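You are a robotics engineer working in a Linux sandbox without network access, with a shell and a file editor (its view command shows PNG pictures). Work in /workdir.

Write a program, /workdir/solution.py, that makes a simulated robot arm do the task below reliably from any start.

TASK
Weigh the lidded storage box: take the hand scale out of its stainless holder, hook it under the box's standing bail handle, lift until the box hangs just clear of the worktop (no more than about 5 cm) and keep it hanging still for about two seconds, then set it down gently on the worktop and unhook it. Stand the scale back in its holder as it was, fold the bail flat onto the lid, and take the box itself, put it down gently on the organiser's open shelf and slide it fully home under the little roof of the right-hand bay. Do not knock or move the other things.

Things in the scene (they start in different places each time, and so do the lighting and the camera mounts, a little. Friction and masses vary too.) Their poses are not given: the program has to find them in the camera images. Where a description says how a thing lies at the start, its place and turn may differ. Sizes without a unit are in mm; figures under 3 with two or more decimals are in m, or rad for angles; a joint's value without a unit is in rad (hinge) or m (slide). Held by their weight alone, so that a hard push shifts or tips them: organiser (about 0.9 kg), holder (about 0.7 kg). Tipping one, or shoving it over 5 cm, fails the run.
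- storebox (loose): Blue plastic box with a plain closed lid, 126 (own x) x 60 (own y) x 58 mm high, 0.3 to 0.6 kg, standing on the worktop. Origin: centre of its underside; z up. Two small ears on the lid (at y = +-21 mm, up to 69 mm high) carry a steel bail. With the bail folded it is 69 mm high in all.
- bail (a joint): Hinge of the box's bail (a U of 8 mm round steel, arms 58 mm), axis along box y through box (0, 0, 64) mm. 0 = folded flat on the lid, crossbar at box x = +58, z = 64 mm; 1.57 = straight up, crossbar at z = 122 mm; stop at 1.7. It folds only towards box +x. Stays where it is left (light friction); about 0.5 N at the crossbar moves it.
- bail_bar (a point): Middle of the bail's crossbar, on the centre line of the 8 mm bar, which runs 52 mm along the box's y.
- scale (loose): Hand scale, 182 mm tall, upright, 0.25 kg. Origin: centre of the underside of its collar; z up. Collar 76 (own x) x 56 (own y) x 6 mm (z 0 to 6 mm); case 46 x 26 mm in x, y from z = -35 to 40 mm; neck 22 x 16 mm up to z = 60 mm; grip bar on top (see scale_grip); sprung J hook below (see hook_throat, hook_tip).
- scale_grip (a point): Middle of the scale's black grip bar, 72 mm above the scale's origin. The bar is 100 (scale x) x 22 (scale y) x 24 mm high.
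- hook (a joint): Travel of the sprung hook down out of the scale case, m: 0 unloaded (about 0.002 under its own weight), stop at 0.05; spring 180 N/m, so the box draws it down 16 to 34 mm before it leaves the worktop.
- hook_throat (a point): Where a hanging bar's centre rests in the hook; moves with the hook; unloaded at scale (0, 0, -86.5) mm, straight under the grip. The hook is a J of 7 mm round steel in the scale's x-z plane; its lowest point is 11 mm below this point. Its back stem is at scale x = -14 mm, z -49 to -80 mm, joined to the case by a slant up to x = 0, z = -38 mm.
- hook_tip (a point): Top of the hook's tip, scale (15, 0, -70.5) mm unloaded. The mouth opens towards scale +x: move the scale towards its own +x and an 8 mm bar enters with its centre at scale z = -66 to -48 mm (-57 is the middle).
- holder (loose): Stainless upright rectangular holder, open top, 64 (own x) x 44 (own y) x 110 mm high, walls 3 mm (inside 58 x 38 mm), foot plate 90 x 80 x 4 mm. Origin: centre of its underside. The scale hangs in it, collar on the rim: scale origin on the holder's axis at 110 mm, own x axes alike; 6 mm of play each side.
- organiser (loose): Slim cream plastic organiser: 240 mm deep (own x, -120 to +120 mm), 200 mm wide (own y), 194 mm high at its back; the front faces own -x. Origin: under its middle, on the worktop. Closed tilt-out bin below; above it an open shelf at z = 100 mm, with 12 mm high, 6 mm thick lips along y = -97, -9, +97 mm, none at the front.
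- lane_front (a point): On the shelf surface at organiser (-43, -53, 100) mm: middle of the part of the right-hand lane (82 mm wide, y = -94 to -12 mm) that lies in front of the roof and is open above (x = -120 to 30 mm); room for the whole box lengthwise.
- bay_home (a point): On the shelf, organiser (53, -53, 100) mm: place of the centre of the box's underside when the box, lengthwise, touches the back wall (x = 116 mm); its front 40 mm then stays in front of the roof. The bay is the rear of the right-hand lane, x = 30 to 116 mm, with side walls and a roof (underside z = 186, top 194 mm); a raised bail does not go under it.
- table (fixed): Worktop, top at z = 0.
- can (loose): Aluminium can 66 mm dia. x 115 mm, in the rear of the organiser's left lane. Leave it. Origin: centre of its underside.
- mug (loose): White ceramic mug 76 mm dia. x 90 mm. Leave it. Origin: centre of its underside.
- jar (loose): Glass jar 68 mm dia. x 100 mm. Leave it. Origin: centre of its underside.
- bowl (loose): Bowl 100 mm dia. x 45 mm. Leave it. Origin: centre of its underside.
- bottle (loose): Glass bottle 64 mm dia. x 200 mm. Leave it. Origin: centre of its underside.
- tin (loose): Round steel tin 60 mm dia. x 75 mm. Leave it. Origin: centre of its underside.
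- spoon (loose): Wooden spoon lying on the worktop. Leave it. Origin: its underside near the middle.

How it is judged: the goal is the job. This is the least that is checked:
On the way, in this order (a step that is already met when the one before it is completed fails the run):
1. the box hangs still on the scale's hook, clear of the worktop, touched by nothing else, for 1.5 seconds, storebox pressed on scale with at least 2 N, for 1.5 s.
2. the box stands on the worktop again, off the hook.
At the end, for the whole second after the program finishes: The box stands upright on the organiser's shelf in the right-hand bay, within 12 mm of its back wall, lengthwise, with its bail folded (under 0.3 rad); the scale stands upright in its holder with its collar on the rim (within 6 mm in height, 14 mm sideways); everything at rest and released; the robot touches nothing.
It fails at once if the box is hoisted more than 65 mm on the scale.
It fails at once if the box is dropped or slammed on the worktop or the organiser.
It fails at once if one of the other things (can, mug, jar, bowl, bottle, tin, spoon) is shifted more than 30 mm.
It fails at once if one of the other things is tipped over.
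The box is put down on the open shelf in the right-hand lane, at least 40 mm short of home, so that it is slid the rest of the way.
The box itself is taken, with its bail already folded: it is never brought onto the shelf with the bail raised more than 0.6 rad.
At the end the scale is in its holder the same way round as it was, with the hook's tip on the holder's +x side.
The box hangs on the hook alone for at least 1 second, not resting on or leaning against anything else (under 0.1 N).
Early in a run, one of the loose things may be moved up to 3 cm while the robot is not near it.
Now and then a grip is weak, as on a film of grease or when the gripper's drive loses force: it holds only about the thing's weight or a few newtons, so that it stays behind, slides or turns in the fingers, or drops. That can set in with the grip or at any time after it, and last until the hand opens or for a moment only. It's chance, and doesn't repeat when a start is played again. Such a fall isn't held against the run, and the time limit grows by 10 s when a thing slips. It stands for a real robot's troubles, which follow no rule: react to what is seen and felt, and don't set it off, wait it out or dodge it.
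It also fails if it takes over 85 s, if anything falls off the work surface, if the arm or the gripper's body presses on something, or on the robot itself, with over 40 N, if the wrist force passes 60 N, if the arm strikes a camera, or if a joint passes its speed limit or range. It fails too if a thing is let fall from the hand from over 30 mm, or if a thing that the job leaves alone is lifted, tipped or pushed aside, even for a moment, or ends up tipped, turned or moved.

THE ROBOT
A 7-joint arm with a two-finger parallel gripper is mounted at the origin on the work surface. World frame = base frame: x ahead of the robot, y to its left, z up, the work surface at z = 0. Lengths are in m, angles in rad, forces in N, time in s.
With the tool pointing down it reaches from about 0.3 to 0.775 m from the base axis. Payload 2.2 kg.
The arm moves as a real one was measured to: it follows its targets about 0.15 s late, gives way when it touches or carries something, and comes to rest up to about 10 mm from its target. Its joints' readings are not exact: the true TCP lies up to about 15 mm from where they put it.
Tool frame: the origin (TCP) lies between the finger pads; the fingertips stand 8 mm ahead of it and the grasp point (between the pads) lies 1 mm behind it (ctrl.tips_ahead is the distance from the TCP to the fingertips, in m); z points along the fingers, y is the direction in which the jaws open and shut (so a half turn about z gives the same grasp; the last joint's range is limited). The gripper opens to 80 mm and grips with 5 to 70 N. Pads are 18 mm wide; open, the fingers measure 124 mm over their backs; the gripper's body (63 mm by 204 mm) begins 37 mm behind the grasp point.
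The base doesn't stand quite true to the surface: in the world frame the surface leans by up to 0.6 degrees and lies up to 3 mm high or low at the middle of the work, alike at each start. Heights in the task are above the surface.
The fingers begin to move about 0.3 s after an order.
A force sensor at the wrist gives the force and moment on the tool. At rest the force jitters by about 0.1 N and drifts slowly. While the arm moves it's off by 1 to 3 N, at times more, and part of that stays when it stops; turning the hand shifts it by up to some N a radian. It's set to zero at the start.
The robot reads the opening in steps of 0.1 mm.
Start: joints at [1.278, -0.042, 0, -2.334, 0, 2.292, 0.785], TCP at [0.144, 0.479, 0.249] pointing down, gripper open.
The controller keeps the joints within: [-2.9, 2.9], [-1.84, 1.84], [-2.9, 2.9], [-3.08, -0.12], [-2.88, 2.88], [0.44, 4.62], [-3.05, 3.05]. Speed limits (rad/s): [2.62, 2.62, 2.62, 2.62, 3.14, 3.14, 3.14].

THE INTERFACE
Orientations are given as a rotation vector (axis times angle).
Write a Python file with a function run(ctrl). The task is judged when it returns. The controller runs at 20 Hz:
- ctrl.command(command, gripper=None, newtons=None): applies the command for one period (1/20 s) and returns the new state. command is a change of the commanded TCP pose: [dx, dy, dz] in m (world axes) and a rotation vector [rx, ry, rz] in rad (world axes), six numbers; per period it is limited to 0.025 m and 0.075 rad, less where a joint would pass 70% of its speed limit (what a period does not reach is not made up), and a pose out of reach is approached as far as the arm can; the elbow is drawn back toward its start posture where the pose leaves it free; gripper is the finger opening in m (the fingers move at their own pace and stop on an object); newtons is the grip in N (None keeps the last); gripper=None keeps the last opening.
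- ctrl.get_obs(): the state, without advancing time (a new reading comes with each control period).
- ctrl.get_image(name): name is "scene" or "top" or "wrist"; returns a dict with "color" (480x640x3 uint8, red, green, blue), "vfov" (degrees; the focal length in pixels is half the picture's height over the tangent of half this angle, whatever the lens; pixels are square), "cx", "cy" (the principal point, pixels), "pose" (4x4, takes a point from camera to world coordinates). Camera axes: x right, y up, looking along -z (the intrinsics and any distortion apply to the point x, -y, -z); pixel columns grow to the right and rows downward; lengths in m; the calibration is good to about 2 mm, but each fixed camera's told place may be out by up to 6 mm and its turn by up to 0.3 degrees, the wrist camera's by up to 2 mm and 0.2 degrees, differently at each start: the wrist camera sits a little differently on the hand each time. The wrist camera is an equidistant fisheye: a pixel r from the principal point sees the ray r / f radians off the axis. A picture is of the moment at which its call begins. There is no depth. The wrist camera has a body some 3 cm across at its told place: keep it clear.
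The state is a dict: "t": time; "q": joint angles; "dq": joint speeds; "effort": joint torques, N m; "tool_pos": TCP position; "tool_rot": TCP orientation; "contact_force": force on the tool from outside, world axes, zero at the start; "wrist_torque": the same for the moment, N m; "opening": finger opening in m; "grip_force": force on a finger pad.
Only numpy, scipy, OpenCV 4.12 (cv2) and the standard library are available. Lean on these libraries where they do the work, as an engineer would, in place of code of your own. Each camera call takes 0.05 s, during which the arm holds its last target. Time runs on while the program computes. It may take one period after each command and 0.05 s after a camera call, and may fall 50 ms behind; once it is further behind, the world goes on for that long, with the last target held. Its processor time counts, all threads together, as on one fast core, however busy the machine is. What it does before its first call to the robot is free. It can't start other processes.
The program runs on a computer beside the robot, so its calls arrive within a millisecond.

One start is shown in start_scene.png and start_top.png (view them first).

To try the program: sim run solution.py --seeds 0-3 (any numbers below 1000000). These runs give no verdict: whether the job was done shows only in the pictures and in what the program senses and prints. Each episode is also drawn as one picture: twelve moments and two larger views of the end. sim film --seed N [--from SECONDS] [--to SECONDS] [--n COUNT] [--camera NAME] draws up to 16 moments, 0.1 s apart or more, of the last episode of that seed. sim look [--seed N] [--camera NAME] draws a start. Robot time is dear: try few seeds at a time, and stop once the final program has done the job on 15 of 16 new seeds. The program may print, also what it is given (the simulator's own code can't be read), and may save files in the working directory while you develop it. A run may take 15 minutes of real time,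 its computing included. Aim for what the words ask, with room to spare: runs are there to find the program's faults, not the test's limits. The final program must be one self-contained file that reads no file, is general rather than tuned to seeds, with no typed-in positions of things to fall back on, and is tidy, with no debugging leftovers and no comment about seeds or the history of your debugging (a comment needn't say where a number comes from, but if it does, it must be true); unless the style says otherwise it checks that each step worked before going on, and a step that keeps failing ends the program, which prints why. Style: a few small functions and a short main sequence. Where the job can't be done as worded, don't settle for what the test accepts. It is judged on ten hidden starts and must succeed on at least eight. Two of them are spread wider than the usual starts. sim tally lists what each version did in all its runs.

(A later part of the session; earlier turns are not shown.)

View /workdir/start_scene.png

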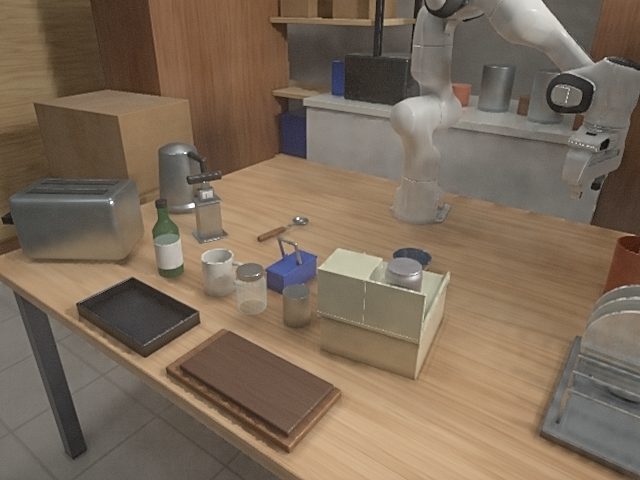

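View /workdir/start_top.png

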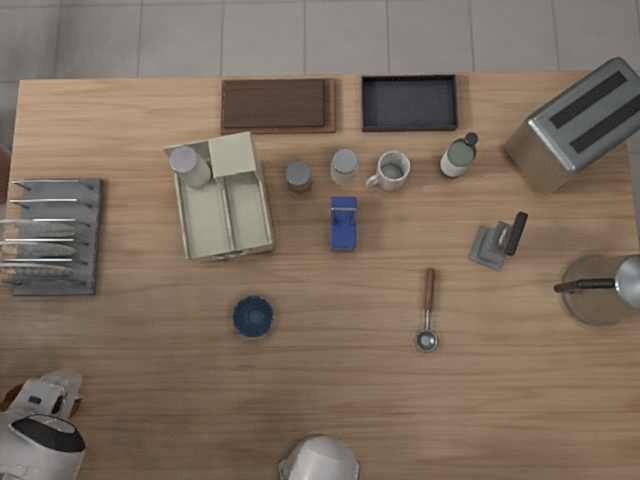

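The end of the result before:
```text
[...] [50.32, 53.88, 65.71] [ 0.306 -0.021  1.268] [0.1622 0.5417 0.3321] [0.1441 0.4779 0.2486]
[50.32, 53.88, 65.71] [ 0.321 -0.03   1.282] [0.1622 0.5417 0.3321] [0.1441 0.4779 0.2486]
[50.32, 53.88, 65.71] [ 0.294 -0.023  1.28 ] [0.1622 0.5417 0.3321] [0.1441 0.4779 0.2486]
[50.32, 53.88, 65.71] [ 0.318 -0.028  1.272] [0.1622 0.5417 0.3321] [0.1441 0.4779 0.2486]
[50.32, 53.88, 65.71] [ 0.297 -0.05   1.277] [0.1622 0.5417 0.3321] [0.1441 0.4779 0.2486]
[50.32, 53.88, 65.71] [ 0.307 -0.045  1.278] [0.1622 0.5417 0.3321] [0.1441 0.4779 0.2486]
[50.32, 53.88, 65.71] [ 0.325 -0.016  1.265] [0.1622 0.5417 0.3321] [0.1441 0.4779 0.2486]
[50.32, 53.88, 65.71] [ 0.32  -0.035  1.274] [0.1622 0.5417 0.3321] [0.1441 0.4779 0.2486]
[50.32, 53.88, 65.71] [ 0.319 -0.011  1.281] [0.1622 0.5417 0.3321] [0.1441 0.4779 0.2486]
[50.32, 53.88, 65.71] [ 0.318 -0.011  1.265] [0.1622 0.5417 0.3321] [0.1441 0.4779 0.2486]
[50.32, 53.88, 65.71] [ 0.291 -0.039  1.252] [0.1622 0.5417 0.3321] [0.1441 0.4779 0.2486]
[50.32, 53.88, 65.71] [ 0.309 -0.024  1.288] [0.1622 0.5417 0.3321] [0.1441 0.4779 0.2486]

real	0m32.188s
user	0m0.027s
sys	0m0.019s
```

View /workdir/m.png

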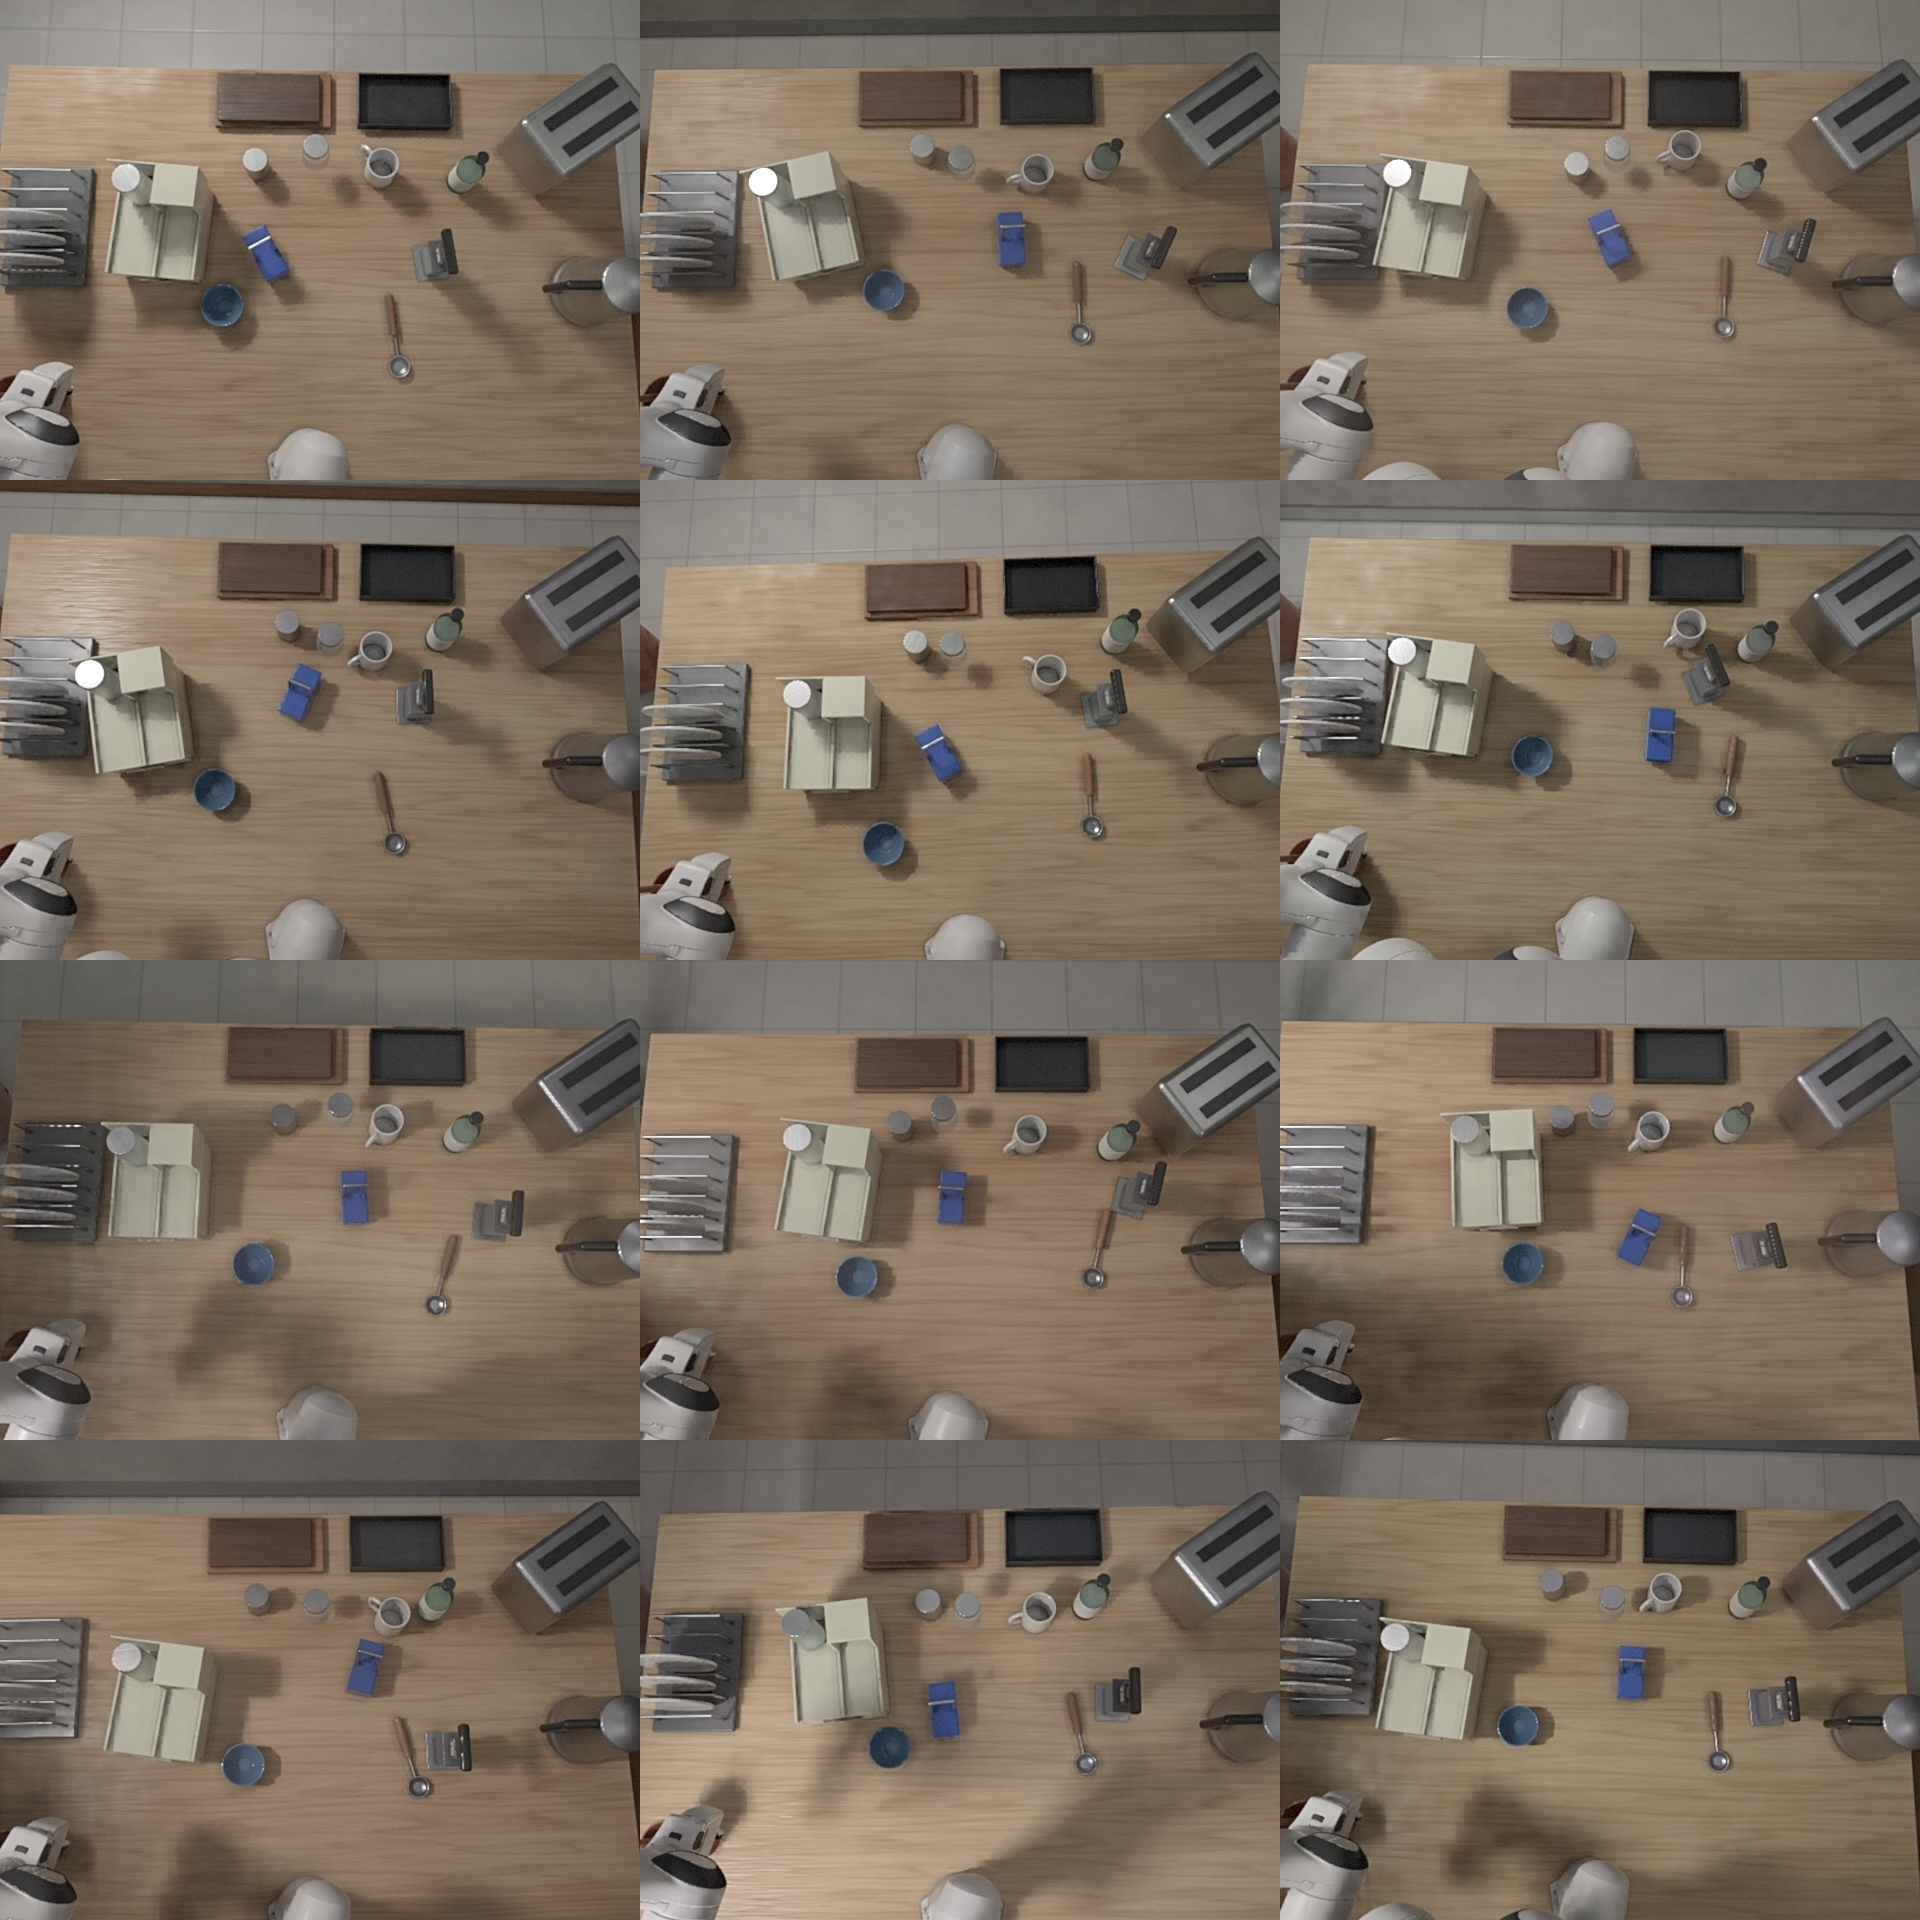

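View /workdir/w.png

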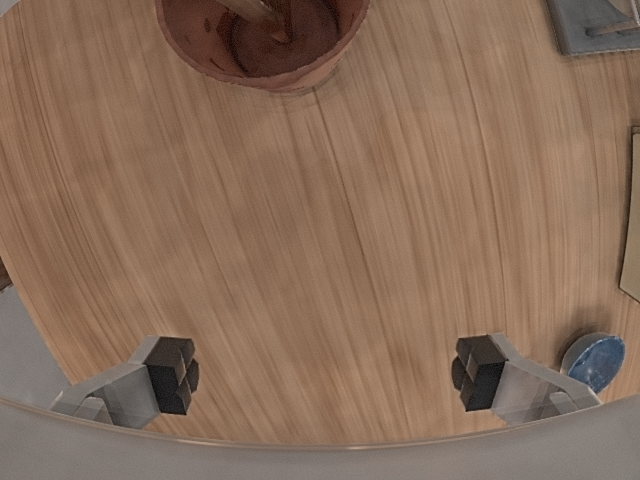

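```bash
cd /workdir; cat > v0.py <<'E'
import cv2,numpy as np,pickle
def proj(im,P):
    T=im['pose']; c=(P-T[:3,3])@T[:3,:3]*[1,-1,-1]; f=240/np.tan(np.radians(im['vfov'])/2)
    return c[...,:2]/c[...,2:]*f+[im['cx'],im['cy']]
D=[pickle.load(open(f'd/s{i}.pkl','rb')) for i in range(24)]
im=[cv2.resize(d['scene']['color'][130:330,120:400,::-1],None,fx=2.3,fy=2.3,interpolation=cv2.INTER_CUBIC) for d in D[:12]]
cv2.imwrite('m.png',np.vstack([np.hstack(im[i:i+3]) for i in range(0,12,3)]))
im=[cv2.resize(d['top']['color'][120:340,90:540,::-1],None,fx=2,fy=2,interpolation=cv2.INTER_CUBIC) for d in [D[i] for i in (1,5,6,9,17,22)]]
cv2.imwrite('w.png',np.vstack([np.hstack(im[i:i+2]) for i in range(0,6,2)]))
E
python3 v0.py
```

View /workdir/m.png

View /workdir/w.png

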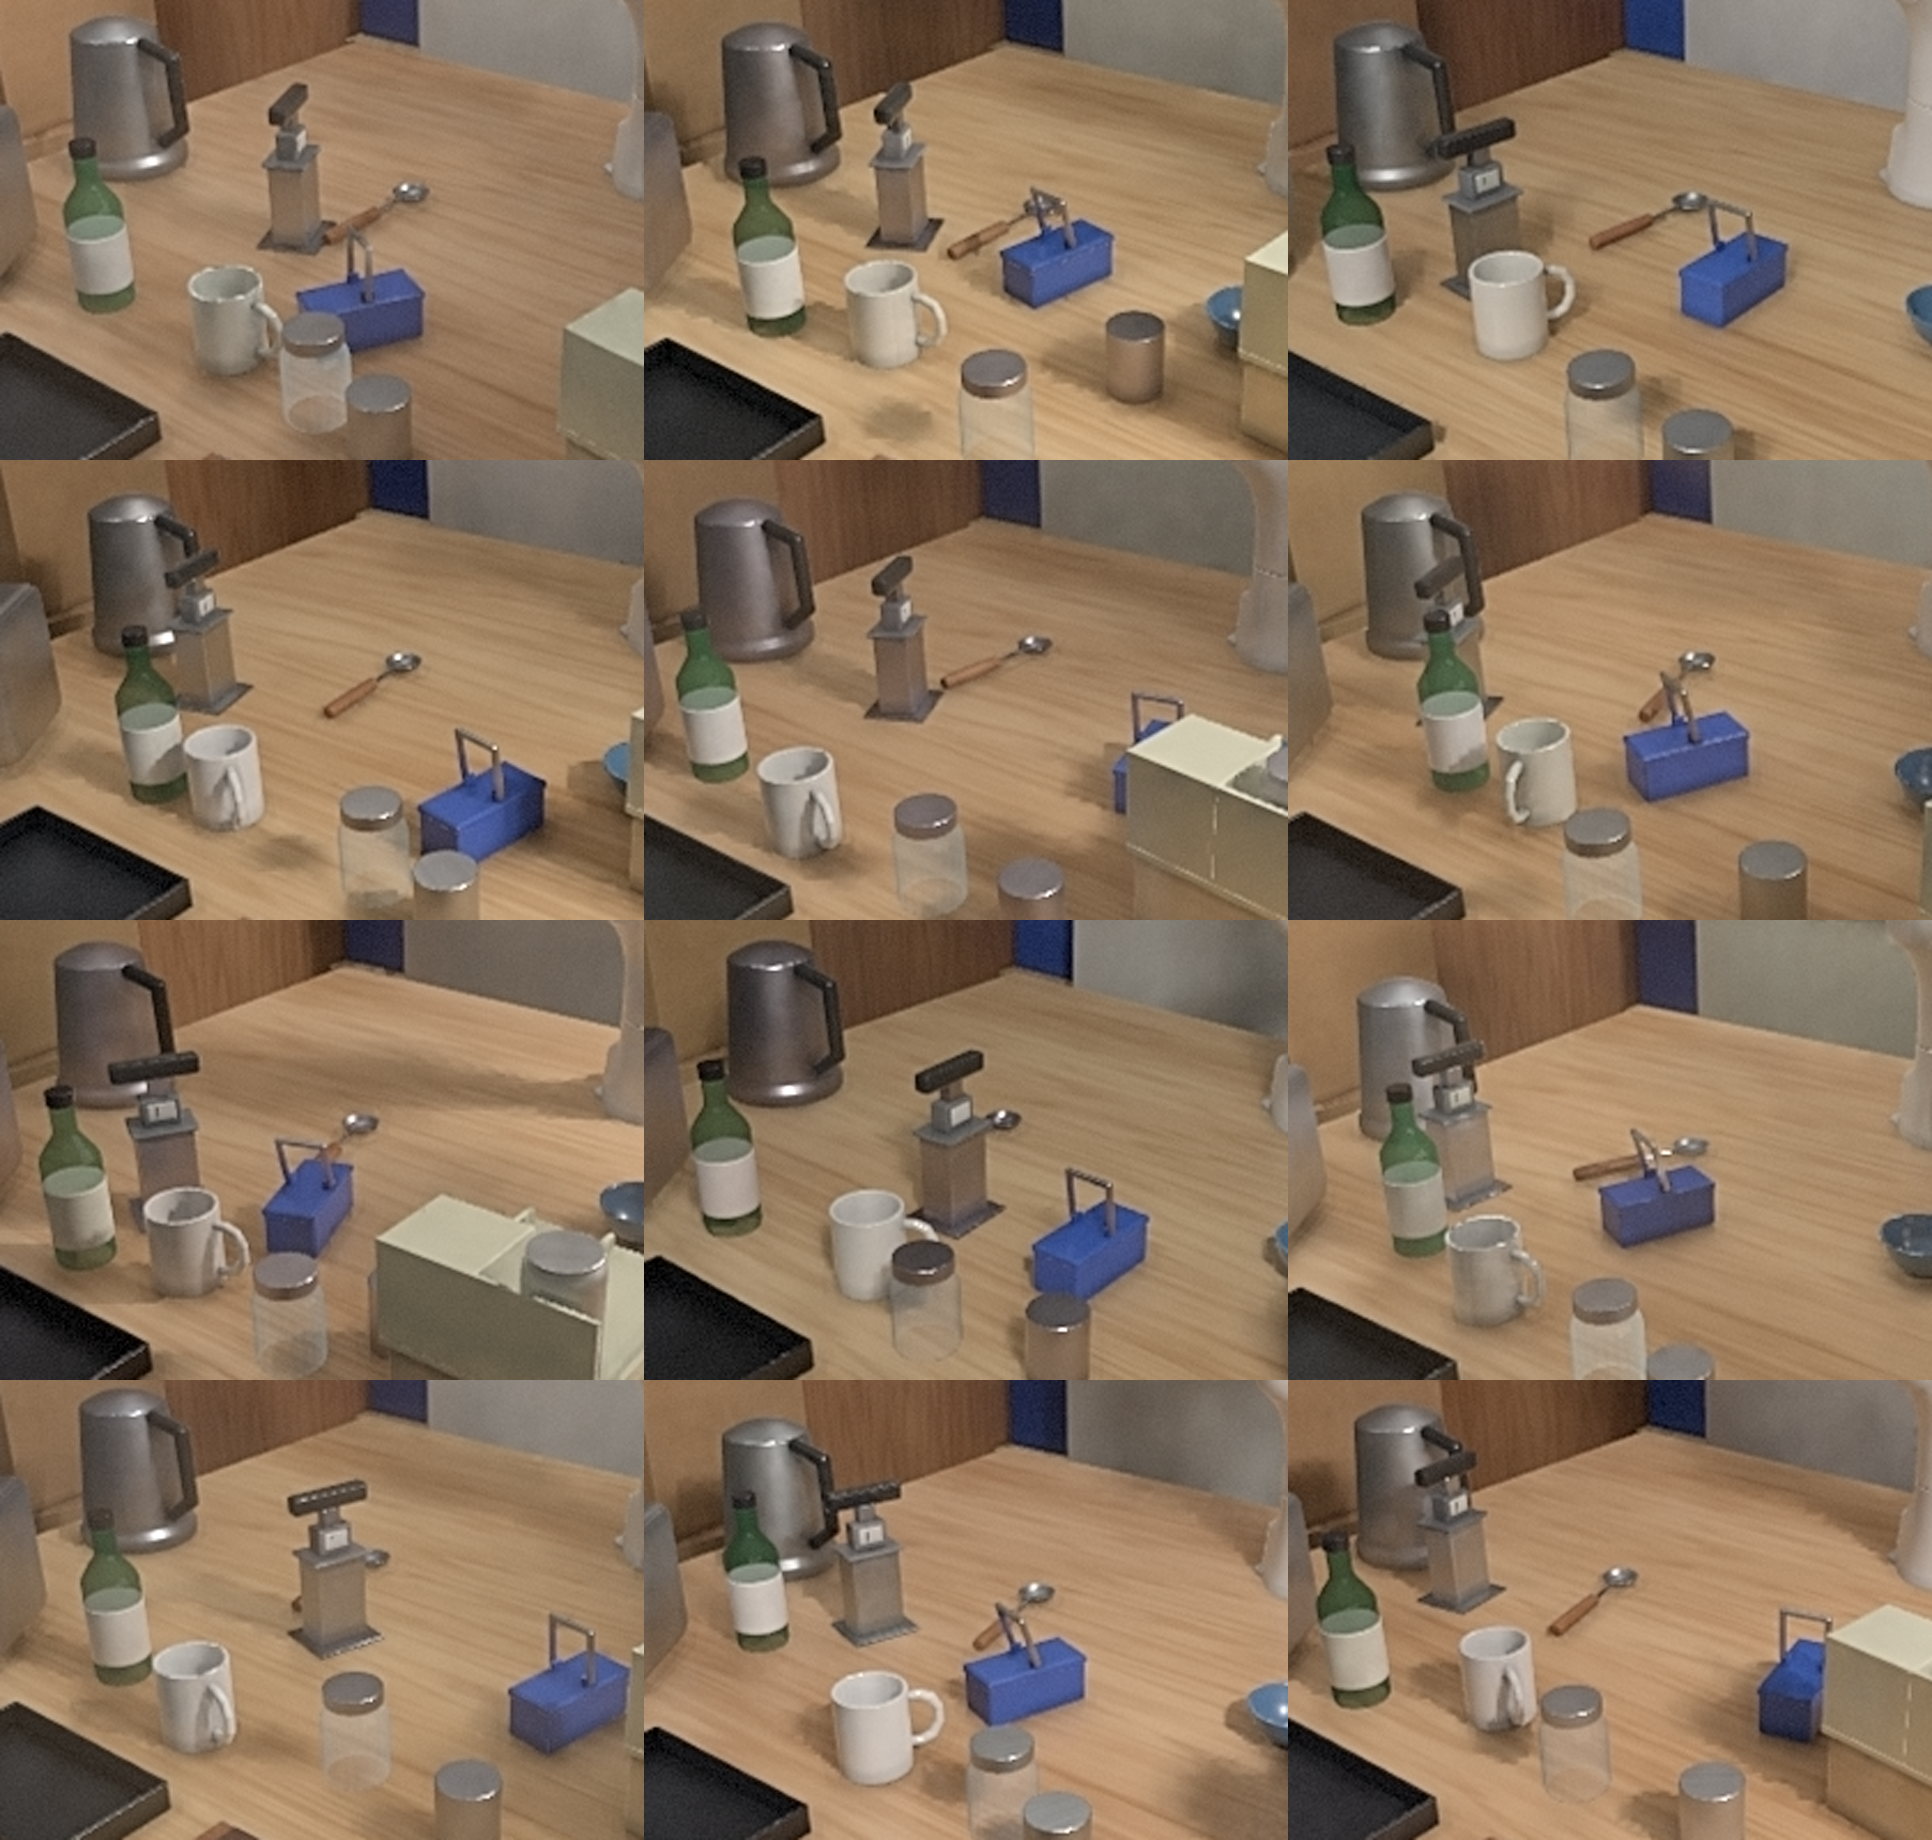

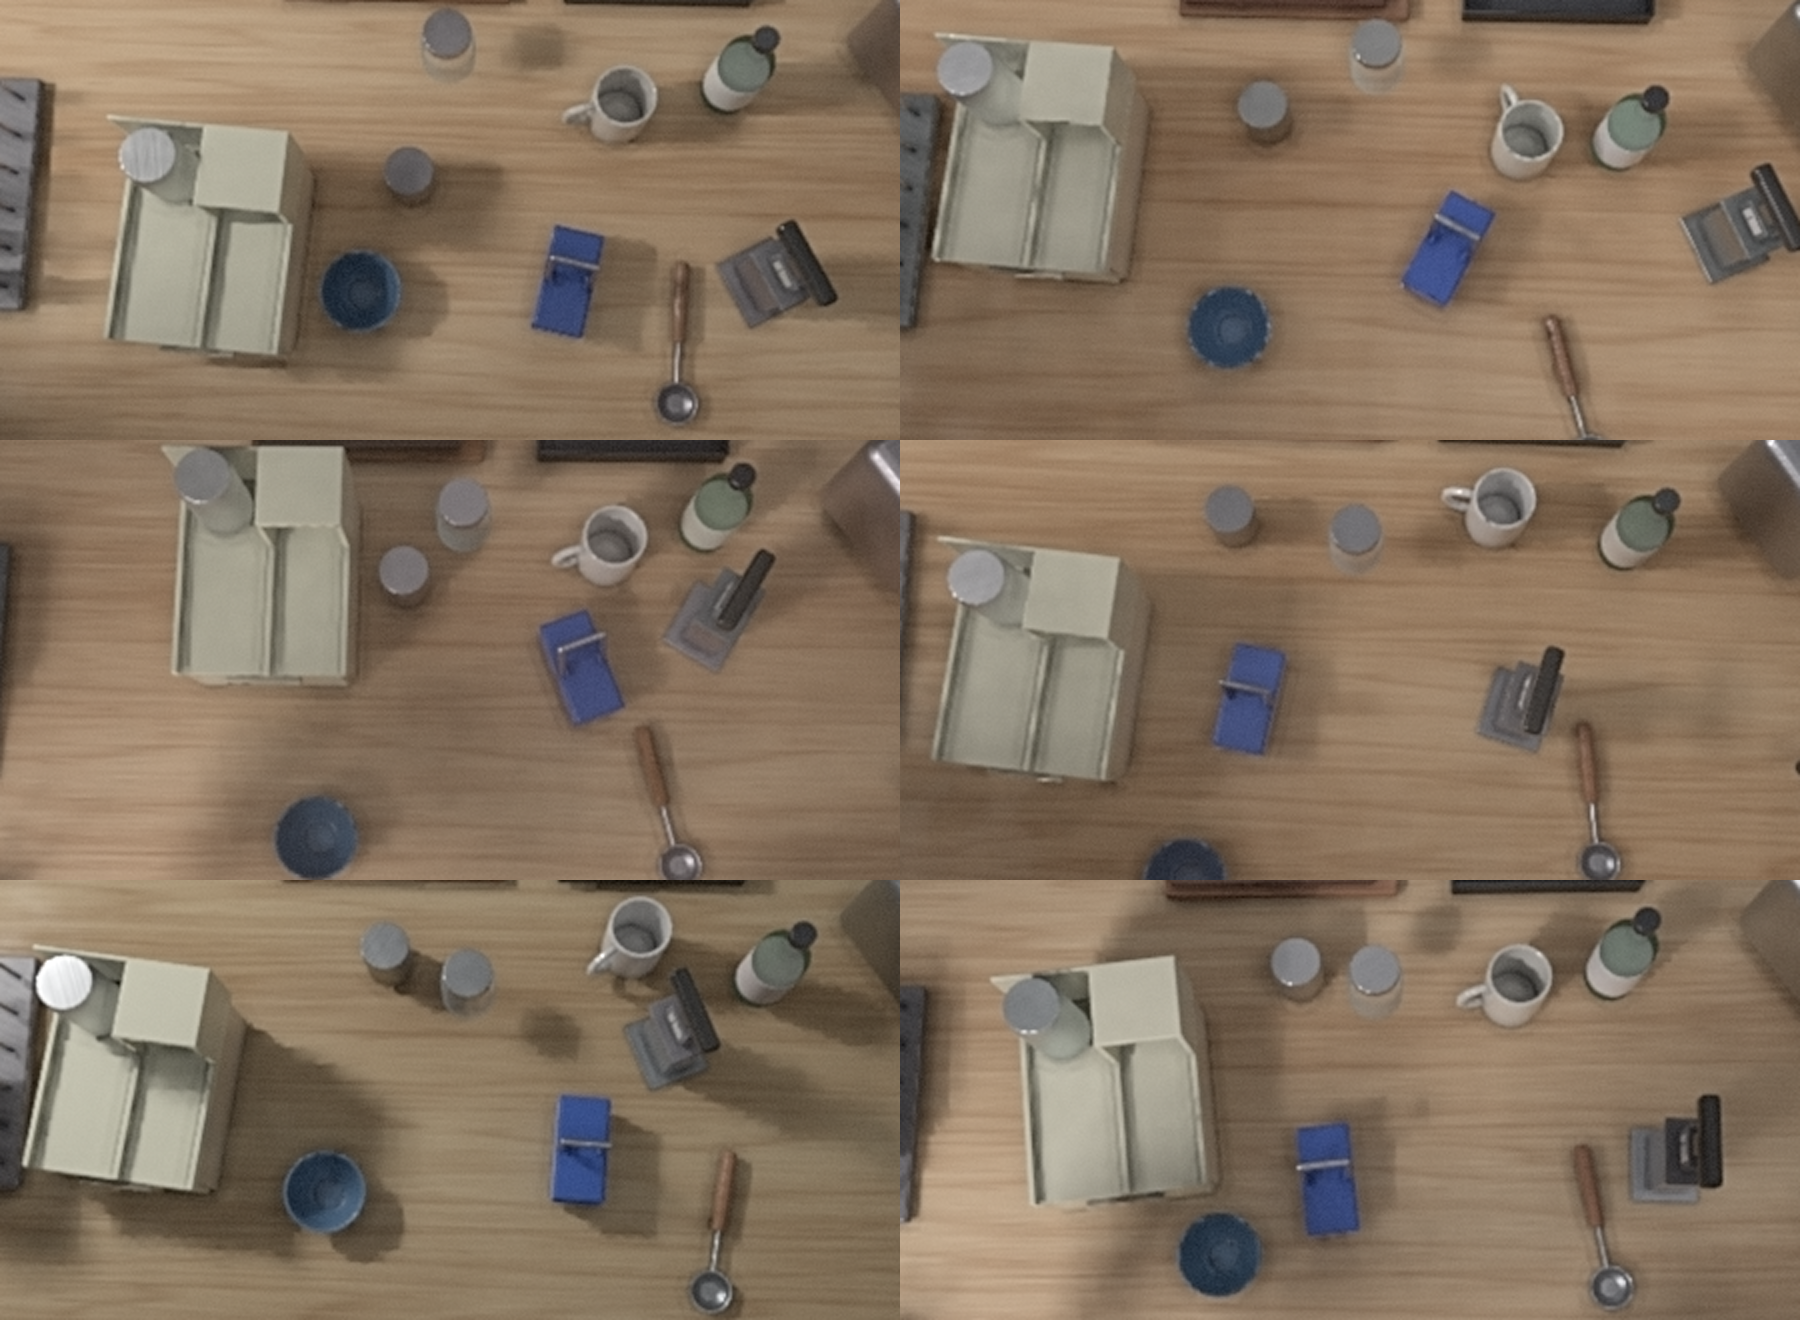

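```bash
cd /workdir; cat > vis.py <<'E'
import cv2
import numpy as np
from scipy.spatial.transform import Rotation

cv2.setNumThreads(1)
MM = 1e-3

def frame(pos=(0, 0, 0), yaw=0.0):
    T = np.eye(4)
    T[:3, :3] = Rotation.from_rotvec([0, 0, yaw]).as_matrix()
    T[:3, 3] = pos
    return T

def apply(T, points):
    return np.asarray(points) @ T[:3, :3].T + T[:3, 3]

def yaw_of(T):
    return np.arctan2(T[1, 0], T[0, 0])

def project(view, points):
    T = view["pose"]
    c = (points - T[:3, 3]) @ T[:3, :3] * [1, -1, -1]
    f = 240 / np.tan(np.radians(view["vfov"]) / 2)
    if view["fisheye"]:
        r = np.hypot(c[..., 0], c[..., 1]) + 1e-9
        gain = np.arctan2(r, c[..., 2]) / r
    else:
        gain = 1 / c[..., 2]
    return c[..., :2] * (f * gain)[..., None] + [view["cx"], view["cy"]]

def sample(image, pixels):
    return cv2.remap(image, pixels.astype(np.float32), None, cv2.INTER_LINEAR, borderMode=cv2.BORDER_REPLICATE)

def colour_maps(view):
    r, g, b = cv2.split(cv2.GaussianBlur(view["color"], (0, 0), 0.8).astype(np.float32) + 1)
    level = np.median(g[::8, ::8])
    ramp = lambda v, lo, hi: np.clip((v - lo) / (hi - lo), 0, 1)
    wood = np.median((r / g)[::8, ::8])
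    return {"blue": ramp((b - g) / b, 0.3, 0.45),
            "black": ramp(np.maximum(r, b) / level, 0.75, 0.5),
            "grey": ramp(np.abs(r - b) / g, 0.3, 0.15),
            "cream": ramp(r / g / wood, 0.95, 0.89) * ramp(g / b, 1.04, 1.1) * ramp(g / level, 0.6, 0.8)}

CELL = 0.005
GRID = np.stack(np.meshgrid(np.arange(0.15, 0.9, CELL), np.arange(-0.62, 0.62, CELL), indexing="ij"), -1)

def patch_kernel(rect, rim, yaw):
    x0, x1, y0, y1 = np.array(rect) * MM
    n = int((np.hypot(max(-x0, x1), max(-y0, y1)) + 0.02) / CELL)
    u, v = np.mgrid[-n:n + 1, -n:n + 1] * CELL
    x, y = u * np.cos(yaw) + v * np.sin(yaw), v * np.cos(yaw) - u * np.sin(yaw)
    out = np.maximum(np.maximum(x0 - x, x - x1), np.maximum(y0 - y, y - y1))
    inside = np.clip(0.5 - out / CELL, 0, 1)
    ring = (out > 0.005) & (out < 0.02)
    return (inside / inside.sum() - rim * ring / ring.sum()).astype(np.float32)

def search(view, patches, yaws):
    maps = colour_maps(view)
    best = (-np.inf, None)
    planes = [sample(maps[c], project(view, np.dstack([GRID, np.full(GRID.shape[:2], z * MM)]))) for c, z, _, _ in patches]
    for yaw in yaws:
        score = sum(cv2.filter2D(plane, -1, patch_kernel(rect, rim, yaw), borderType=cv2.BORDER_CONSTANT)
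                    for plane, (_, _, rect, rim) in zip(planes, patches)) / len(patches)
        i = np.unravel_index(score.argmax(), score.shape)
        if score[i] > best[0]:
            best = score[i], frame([*GRID[i], 0], yaw)
    return best

BOX_P = [("blue", 45, (-63, 63, -30, 30), 1.0)]
SCALE_P = [("black", 186, (-50, 50, -11, 11), 1.0), ("grey", 4, (-45, 45, -40, 40), 0.7), ("grey", 116, (-38, 38, -28, 28), 0.3)]
ORG_P = [("cream", 100, (-120, 120, -100, 100), 1.0), ("cream", 194, (30, 120, -100, -6), 0.2)]
E
cat > t1.py <<'E'
from vis import *
import pickle,time
out=[]
def draw(im,v,T,rect,z,col):
    x0,x1,y0,y1=rect
    P=apply(T,np.array([[x0,y0,z],[x1,y0,z],[x1,y1,z],[x0,y1,z]])*MM)
    cv2.polylines(im,[(project(v,P)*16).astype(np.int32)],True,col,1,cv2.LINE_AA,4)
for i in range(24):
    D=pickle.load(open(f'd/s{i}.pkl','rb')); v=D['top']; v['fisheye']=False
    im=v['color'][:,:,::-1].copy(); t=time.process_time(); s=''
    for P,yaws in ((BOX_P,np.radians(np.arange(-90,90,6))),(SCALE_P,np.radians(np.arange(-90,90,6))),(ORG_P,np.radians(np.arange(-60,61,4)))):
        sc,T=search(v,P,yaws); s+=f' | {sc:.2f} {T[0,3]:.3f} {T[1,3]:.3f} {np.degrees(yaw_of(T)):4.0f}'
        for _,z,r,_ in P: draw(im,v,T,r,z,(0,0,255))
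    print(i,s,round(time.process_time()-t,2)); out.append(im[100:360,60:560])
cv2.imwrite('m.png',np.vstack([np.hstack(out[i:i+4]) for i in range(0,24,4)]))
E
python3 t1.py
```

View /workdir/m.png

```text
0  | 0.38 0.575 -0.085  -30 | 0.72 0.435 -0.305   24 | 0.82 0.590 0.360   -8 0.55
1  | 0.31 0.450 -0.130  -12 | 0.83 0.460 -0.375   30 | 0.82 0.475 0.305    0 0.62
2  | 0.35 0.430 -0.045    0 | 0.80 0.855 -0.155  -90 | 0.82 0.430 0.410   12 0.6
3  | 0.53 0.575 0.050  -12 | 0.76 0.500 -0.450   18 | 0.81 0.465 0.330   -4 0.55
4  | 0.30 0.435 0.050   12 | 0.79 0.430 -0.340   24 | 0.83 0.555 0.275   -8 0.52
5  | 0.51 0.510 -0.105  -24 | 0.73 0.535 -0.450   24 | 0.80 0.580 0.390   -4 0.51
6  | 0.19 0.540 -0.170   24 | 0.73 0.600 -0.335  -30 | 0.84 0.630 0.205    0 0.54
7  | 0.52 0.530 -0.015    0 | 0.80 0.520 -0.215    0 | 0.78 0.510 0.415    0 0.57
8  | 0.31 0.465 -0.170  -24 | 0.77 0.525 -0.445   -6 | 0.82 0.520 0.400    4 0.55
9  | 0.20 0.470 0.110  -12 | 0.76 0.465 -0.225  -18 | 0.80 0.490 0.355   -4 0.55
10  | 0.31 0.520 -0.110  -18 | 0.77 0.480 -0.395  -18 | 0.83 0.530 0.385    8 0.52
11  | 0.48 0.435 0.045   12 | 0.76 0.465 -0.495   12 | 0.80 0.475 0.280   -8 0.55
12  | 0.37 0.480 0.110   30 | 0.82 0.470 -0.300    6 | 0.81 0.540 0.360   -4 0.55
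13  | 0.25 0.515 -0.135    0 | 0.78 0.470 -0.450  -30 | 0.74 0.550 0.350   12 0.54
14  | 0.22 0.510 -0.020   24 | 0.72 0.485 -0.445  -18 | 0.79 0.530 0.415   -8 0.51
15  | 0.41 0.565 0.030  -24 | 0.76 0.540 -0.250    0 | 0.79 0.485 0.410   12 0.65
16  | 0.41 0.450 0.050   30 | 0.82 0.555 -0.355    6 | 0.81 0.480 0.300    0 0.7
17  | 0.58 0.460 -0.145   -6 | 0.80 0.600 -0.255   18 | 0.80 0.525 0.395   -8 0.61
18  | 0.21 0.510 -0.075    0 | 0.74 0.860 -0.155  -90 | 0.82 0.520 0.385    0 0.65
19  | 0.30 0.535 0.000   -6 | 0.81 0.545 -0.450  -18 | 0.81 0.550 0.290   -8 0.56
20  | 0.43 0.415 -0.130  -24 | 0.73 0.385 -0.415   12 | 0.79 0.555 0.210    4 0.63
21  | 0.15 0.565 -0.140  -18 | 0.77 0.360 -0.330    0 | 0.80 0.475 0.340   -8 0.63
22  | 0.52 0.445 0.035    6 | 0.77 0.460 -0.370   -6 | 0.80 0.540 0.285    4 0.61
23  | 0.47 0.520 -0.095    0 | 0.80 0.440 -0.440    6 | 0.81 0.470 0.385   -4 0.62
```

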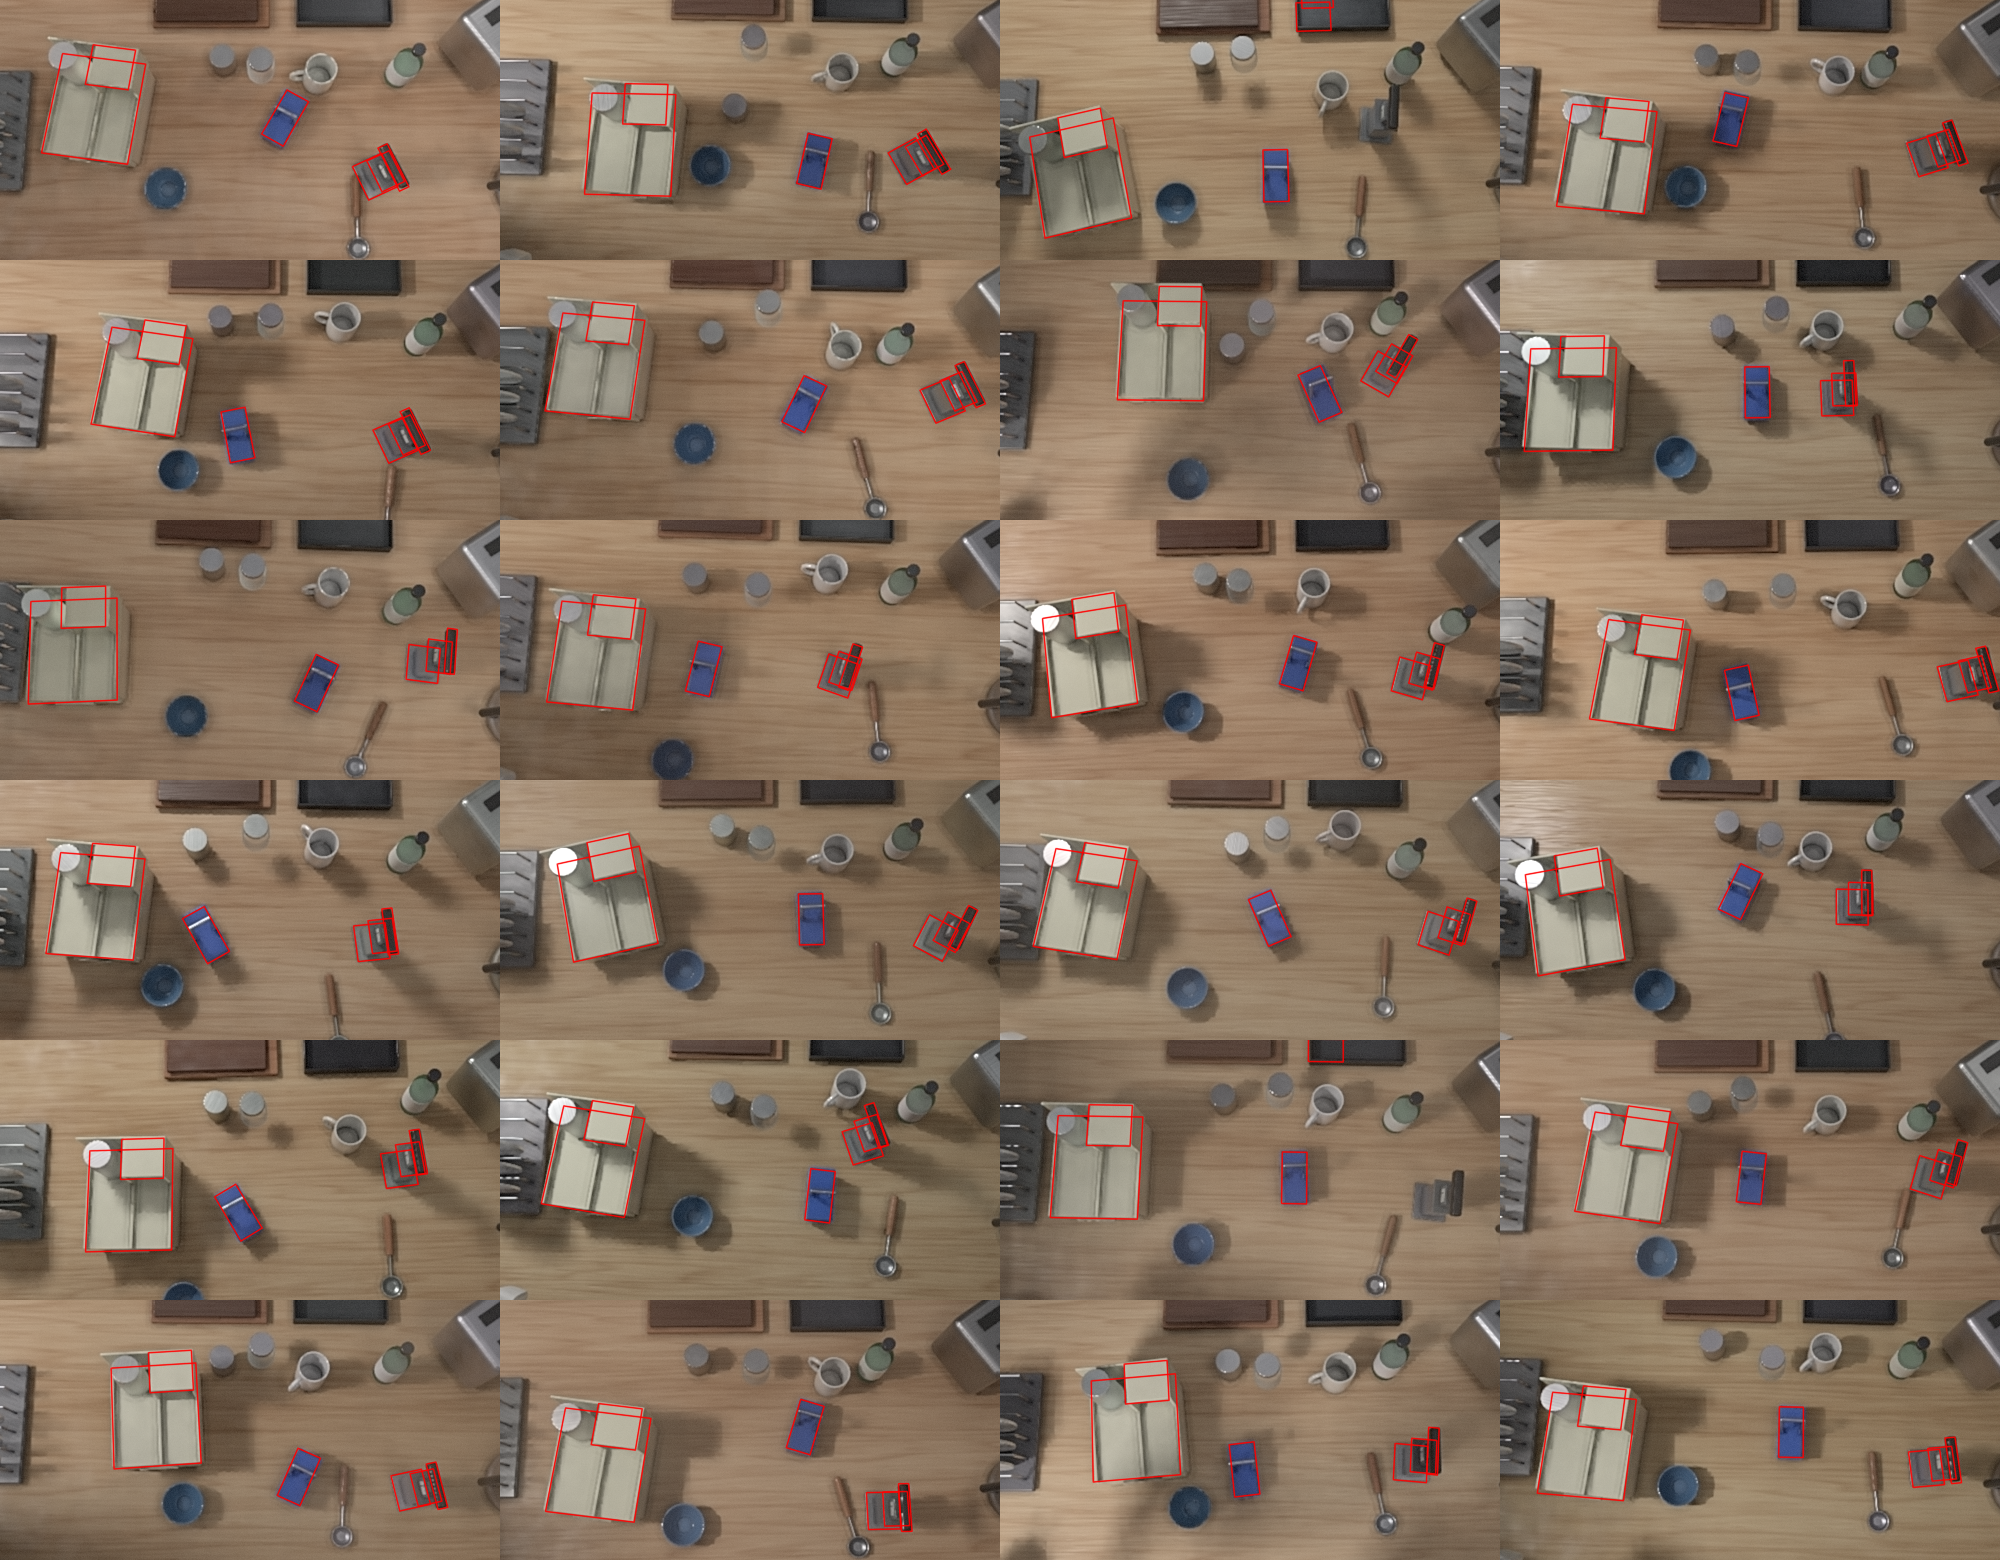

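```bash
cd /workdir; python3 - <<'E'
import re
s=open('vis.py').read()
s=s.replace('"blue": ramp((b - g) / b, 0.3, 0.45)','"blue": ramp((b + r - 2 * g) / b, 0.03, 0.15) * ramp(b / r, 1.1, 1.4)')
s=s.replace("        i = np.unravel","        score[np.linalg.norm(GRID, axis=2) > 0.78] = 0\n        i = np.unravel")
open('vis.py','w').write(s)
E
python3 t1.py | cut -c1-70
cat > p1b.py <<'E'

import pickle, os
LOG=[]; IM=[]
class Arm:
    def __init__(s,ctrl):
        s.c=ctrl; s.o=ctrl.get_obs(); s.p=s.o['tool_pos'].copy(); s.R=Rotation.from_rotvec(s.o['tool_rot'])
    def step(s,p,R,**k):
        s.o=s.c.command(np.r_[p-s.p,(R*s.R.inv()).as_rotvec()],**k); s.p=np.array(p); s.R=R
        LOG.append(dict(s.o,cp=s.p.copy(),cR=R.as_rotvec()))
    def move(s,p,yaw,T,wait=10):
        R=Rotation.from_rotvec([0,0,yaw])*Rotation.from_rotvec([np.pi,0,0]); p0,R0=s.p,s.R; w=(R*R0.inv()).as_rotvec(); n=int(T*20)
        for i in range(1,n+1):
            u=i/n; u=u*u*(3-2*u); s.step(p0+u*(np.array(p)-p0),Rotation.from_rotvec(w*u)*R0)
        s.wait(wait)
    def wait(s,n,**k):
        for i in range(n): s.step(s.p,s.R,**k)
    def fix(s,p):
        for k in range(3):
            s.move(s.p+p-s.o['tool_pos'],s.yaw,0.1,6)
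    def snap(s,tag,names=('wrist',)):
        for n in names:
            v=s.c.get_image(n); v['fisheye']=n=='wrist'; v['tag']=tag; v['name']=n; v['obs']=s.c.get_obs(); IM.append(v)
def run(ctrl):
    a=Arm(ctrl); a.snap('start',('top','scene','wrist')); v=IM[0]
    B=search(v,BOX_P,np.radians(np.arange(-90,90,6)))[1]; S=search(v,SCALE_P,np.radians(np.arange(-90,90,6)))[1]; O=search(v,ORG_P,np.radians(np.arange(-60,61,4)))[1]
    a.move(a.p+[0,0,.07],1.278,0.5,0)
    a.move(apply(O,[-.08,-.03,.32]),yaw_of(O),2.2); a.snap('org')
    a.move(apply(B,[-.02,0,.27]),yaw_of(B),2); a.snap('box')
    a.move(apply(B,[-.02,0,.19]),yaw_of(B),1); a.snap('box2')
    a.move(apply(B,[-.02,0,.3]),yaw_of(B),1,0)
    a.move(apply(S,[-.03,0,.30]),yaw_of(S),2); a.snap('scale')
    a.move(apply(S,[0,0,.24]),yaw_of(S),1); a.snap('scale2'); a.yaw=yaw_of(S)
    a.fix(apply(S,[0,0,.24]))
    a.move(a.p-[0,0,.058],a.yaw,1); a.snap('scale3')
    a.wait(25,gripper=0.,newtons=50); a.snap('grip')
    a.move(a.p+[0,0,.14],a.yaw,1.5); a.snap('lifted',('wrist','scene','top'))
    a.move(apply(B,[-.06,0,.32]),yaw_of(B),2); a.snap('overbox',('wrist','scene'))
    a.move(apply(B,[-.05,0,.26]),yaw_of(B),1); a.snap('overbox2',('wrist','scene'))
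    pickle.dump(dict(log=LOG,im=IM,B=B,S=S,O=O),open(f'd/p{B[0,3]:.3f}.pkl','wb'))
E
cat vis.py p1b.py > p1.py; sim run p1.py --seeds 0-1; ls d/p*
```

```text
0  | 0.90 0.575 -0.085  -30 | 0.72 0.435 -0.305   24 | 0.82 0.590 0.36
1  | 0.87 0.450 -0.130  -12 | 0.83 0.460 -0.375   30 | 0.82 0.475 0.30
2  | 0.88 0.430 -0.045    0 | 0.80 0.560 -0.305  -12 | 0.82 0.430 0.41
3  | 0.94 0.575 0.050  -12 | 0.76 0.500 -0.450   18 | 0.81 0.465 0.330
4  | 0.90 0.430 0.050   12 | 0.79 0.430 -0.340   24 | 0.83 0.555 0.275
5  | 0.90 0.510 -0.105  -24 | 0.73 0.535 -0.450   24 | 0.80 0.580 0.39
6  | 0.84 0.540 -0.170   24 | 0.73 0.600 -0.335  -30 | 0.84 0.630 0.20
7  | 0.92 0.530 -0.010    0 | 0.80 0.520 -0.215    0 | 0.78 0.510 0.41
8  | 0.86 0.465 -0.170  -24 | 0.77 0.525 -0.445   -6 | 0.82 0.520 0.40
9  | 0.88 0.470 0.110  -12 | 0.76 0.465 -0.225  -18 | 0.80 0.490 0.355
10  | 0.85 0.520 -0.110  -18 | 0.77 0.480 -0.395  -18 | 0.83 0.530 0.3
11  | 0.90 0.435 0.045   12 | 0.76 0.465 -0.495   12 | 0.80 0.475 0.28
12  | 0.87 0.480 0.110   30 | 0.82 0.470 -0.300    6 | 0.81 0.540 0.36
13  | 0.87 0.515 -0.135    0 | 0.78 0.470 -0.450  -30 | 0.74 0.550 0.3
14  | 0.88 0.510 -0.020   24 | 0.72 0.485 -0.445  -18 | 0.79 0.530 0.4
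15  | 0.94 0.565 0.030  -24 | 0.76 0.540 -0.250    0 | 0.79 0.485 0.41
16  | 0.89 0.450 0.050   30 | 0.82 0.555 -0.355    6 | 0.81 0.480 0.30
17  | 0.95 0.460 -0.145   -6 | 0.80 0.600 -0.255   18 | 0.80 0.525 0.3
18  | 0.86 0.510 -0.075    6 | 0.68 0.460 -0.415   -6 | 0.82 0.520 0.3
19  | 0.87 0.535 0.000   -6 | 0.81 0.545 -0.450  -18 | 0.81 0.550 0.29
20  | 0.91 0.415 -0.130  -24 | 0.73 0.385 -0.415   12 | 0.79 0.555 0.2
21  | 0.85 0.565 -0.140  -18 | 0.77 0.360 -0.330    0 | 0.80 0.475 0.3
22  | 0.92 0.445 0.035    6 | 0.77 0.460 -0.370   -6 | 0.80 0.540 0.28
23  | 0.92 0.520 -0.095    0 | 0.80 0.440 -0.440    6 | 0.81 0.470 0.3
seed 0: ran (24.67 s, 0.38 s of it while the program computed)
  peaks (forces smoothed over 0.04 s; joint_speed as a share of its limit): {'wrist_N': 3.87, 'joint_speed': 0.34}
seed 1: ran (24.65 s, 0.35 s of it while the program computed)
  peaks (forces smoothed over 0.04 s; joint_speed as a share of its limit): {'wrist_N': 3.56, 'joint_speed': 0.28}
seed 0 drawn, picture: /workdir/pics/film_26_0.png
seed 1 drawn, picture: /workdir/pics/film_26_1.png
2 run
d/p0.430.pkl
d/p0.575.pkl
```

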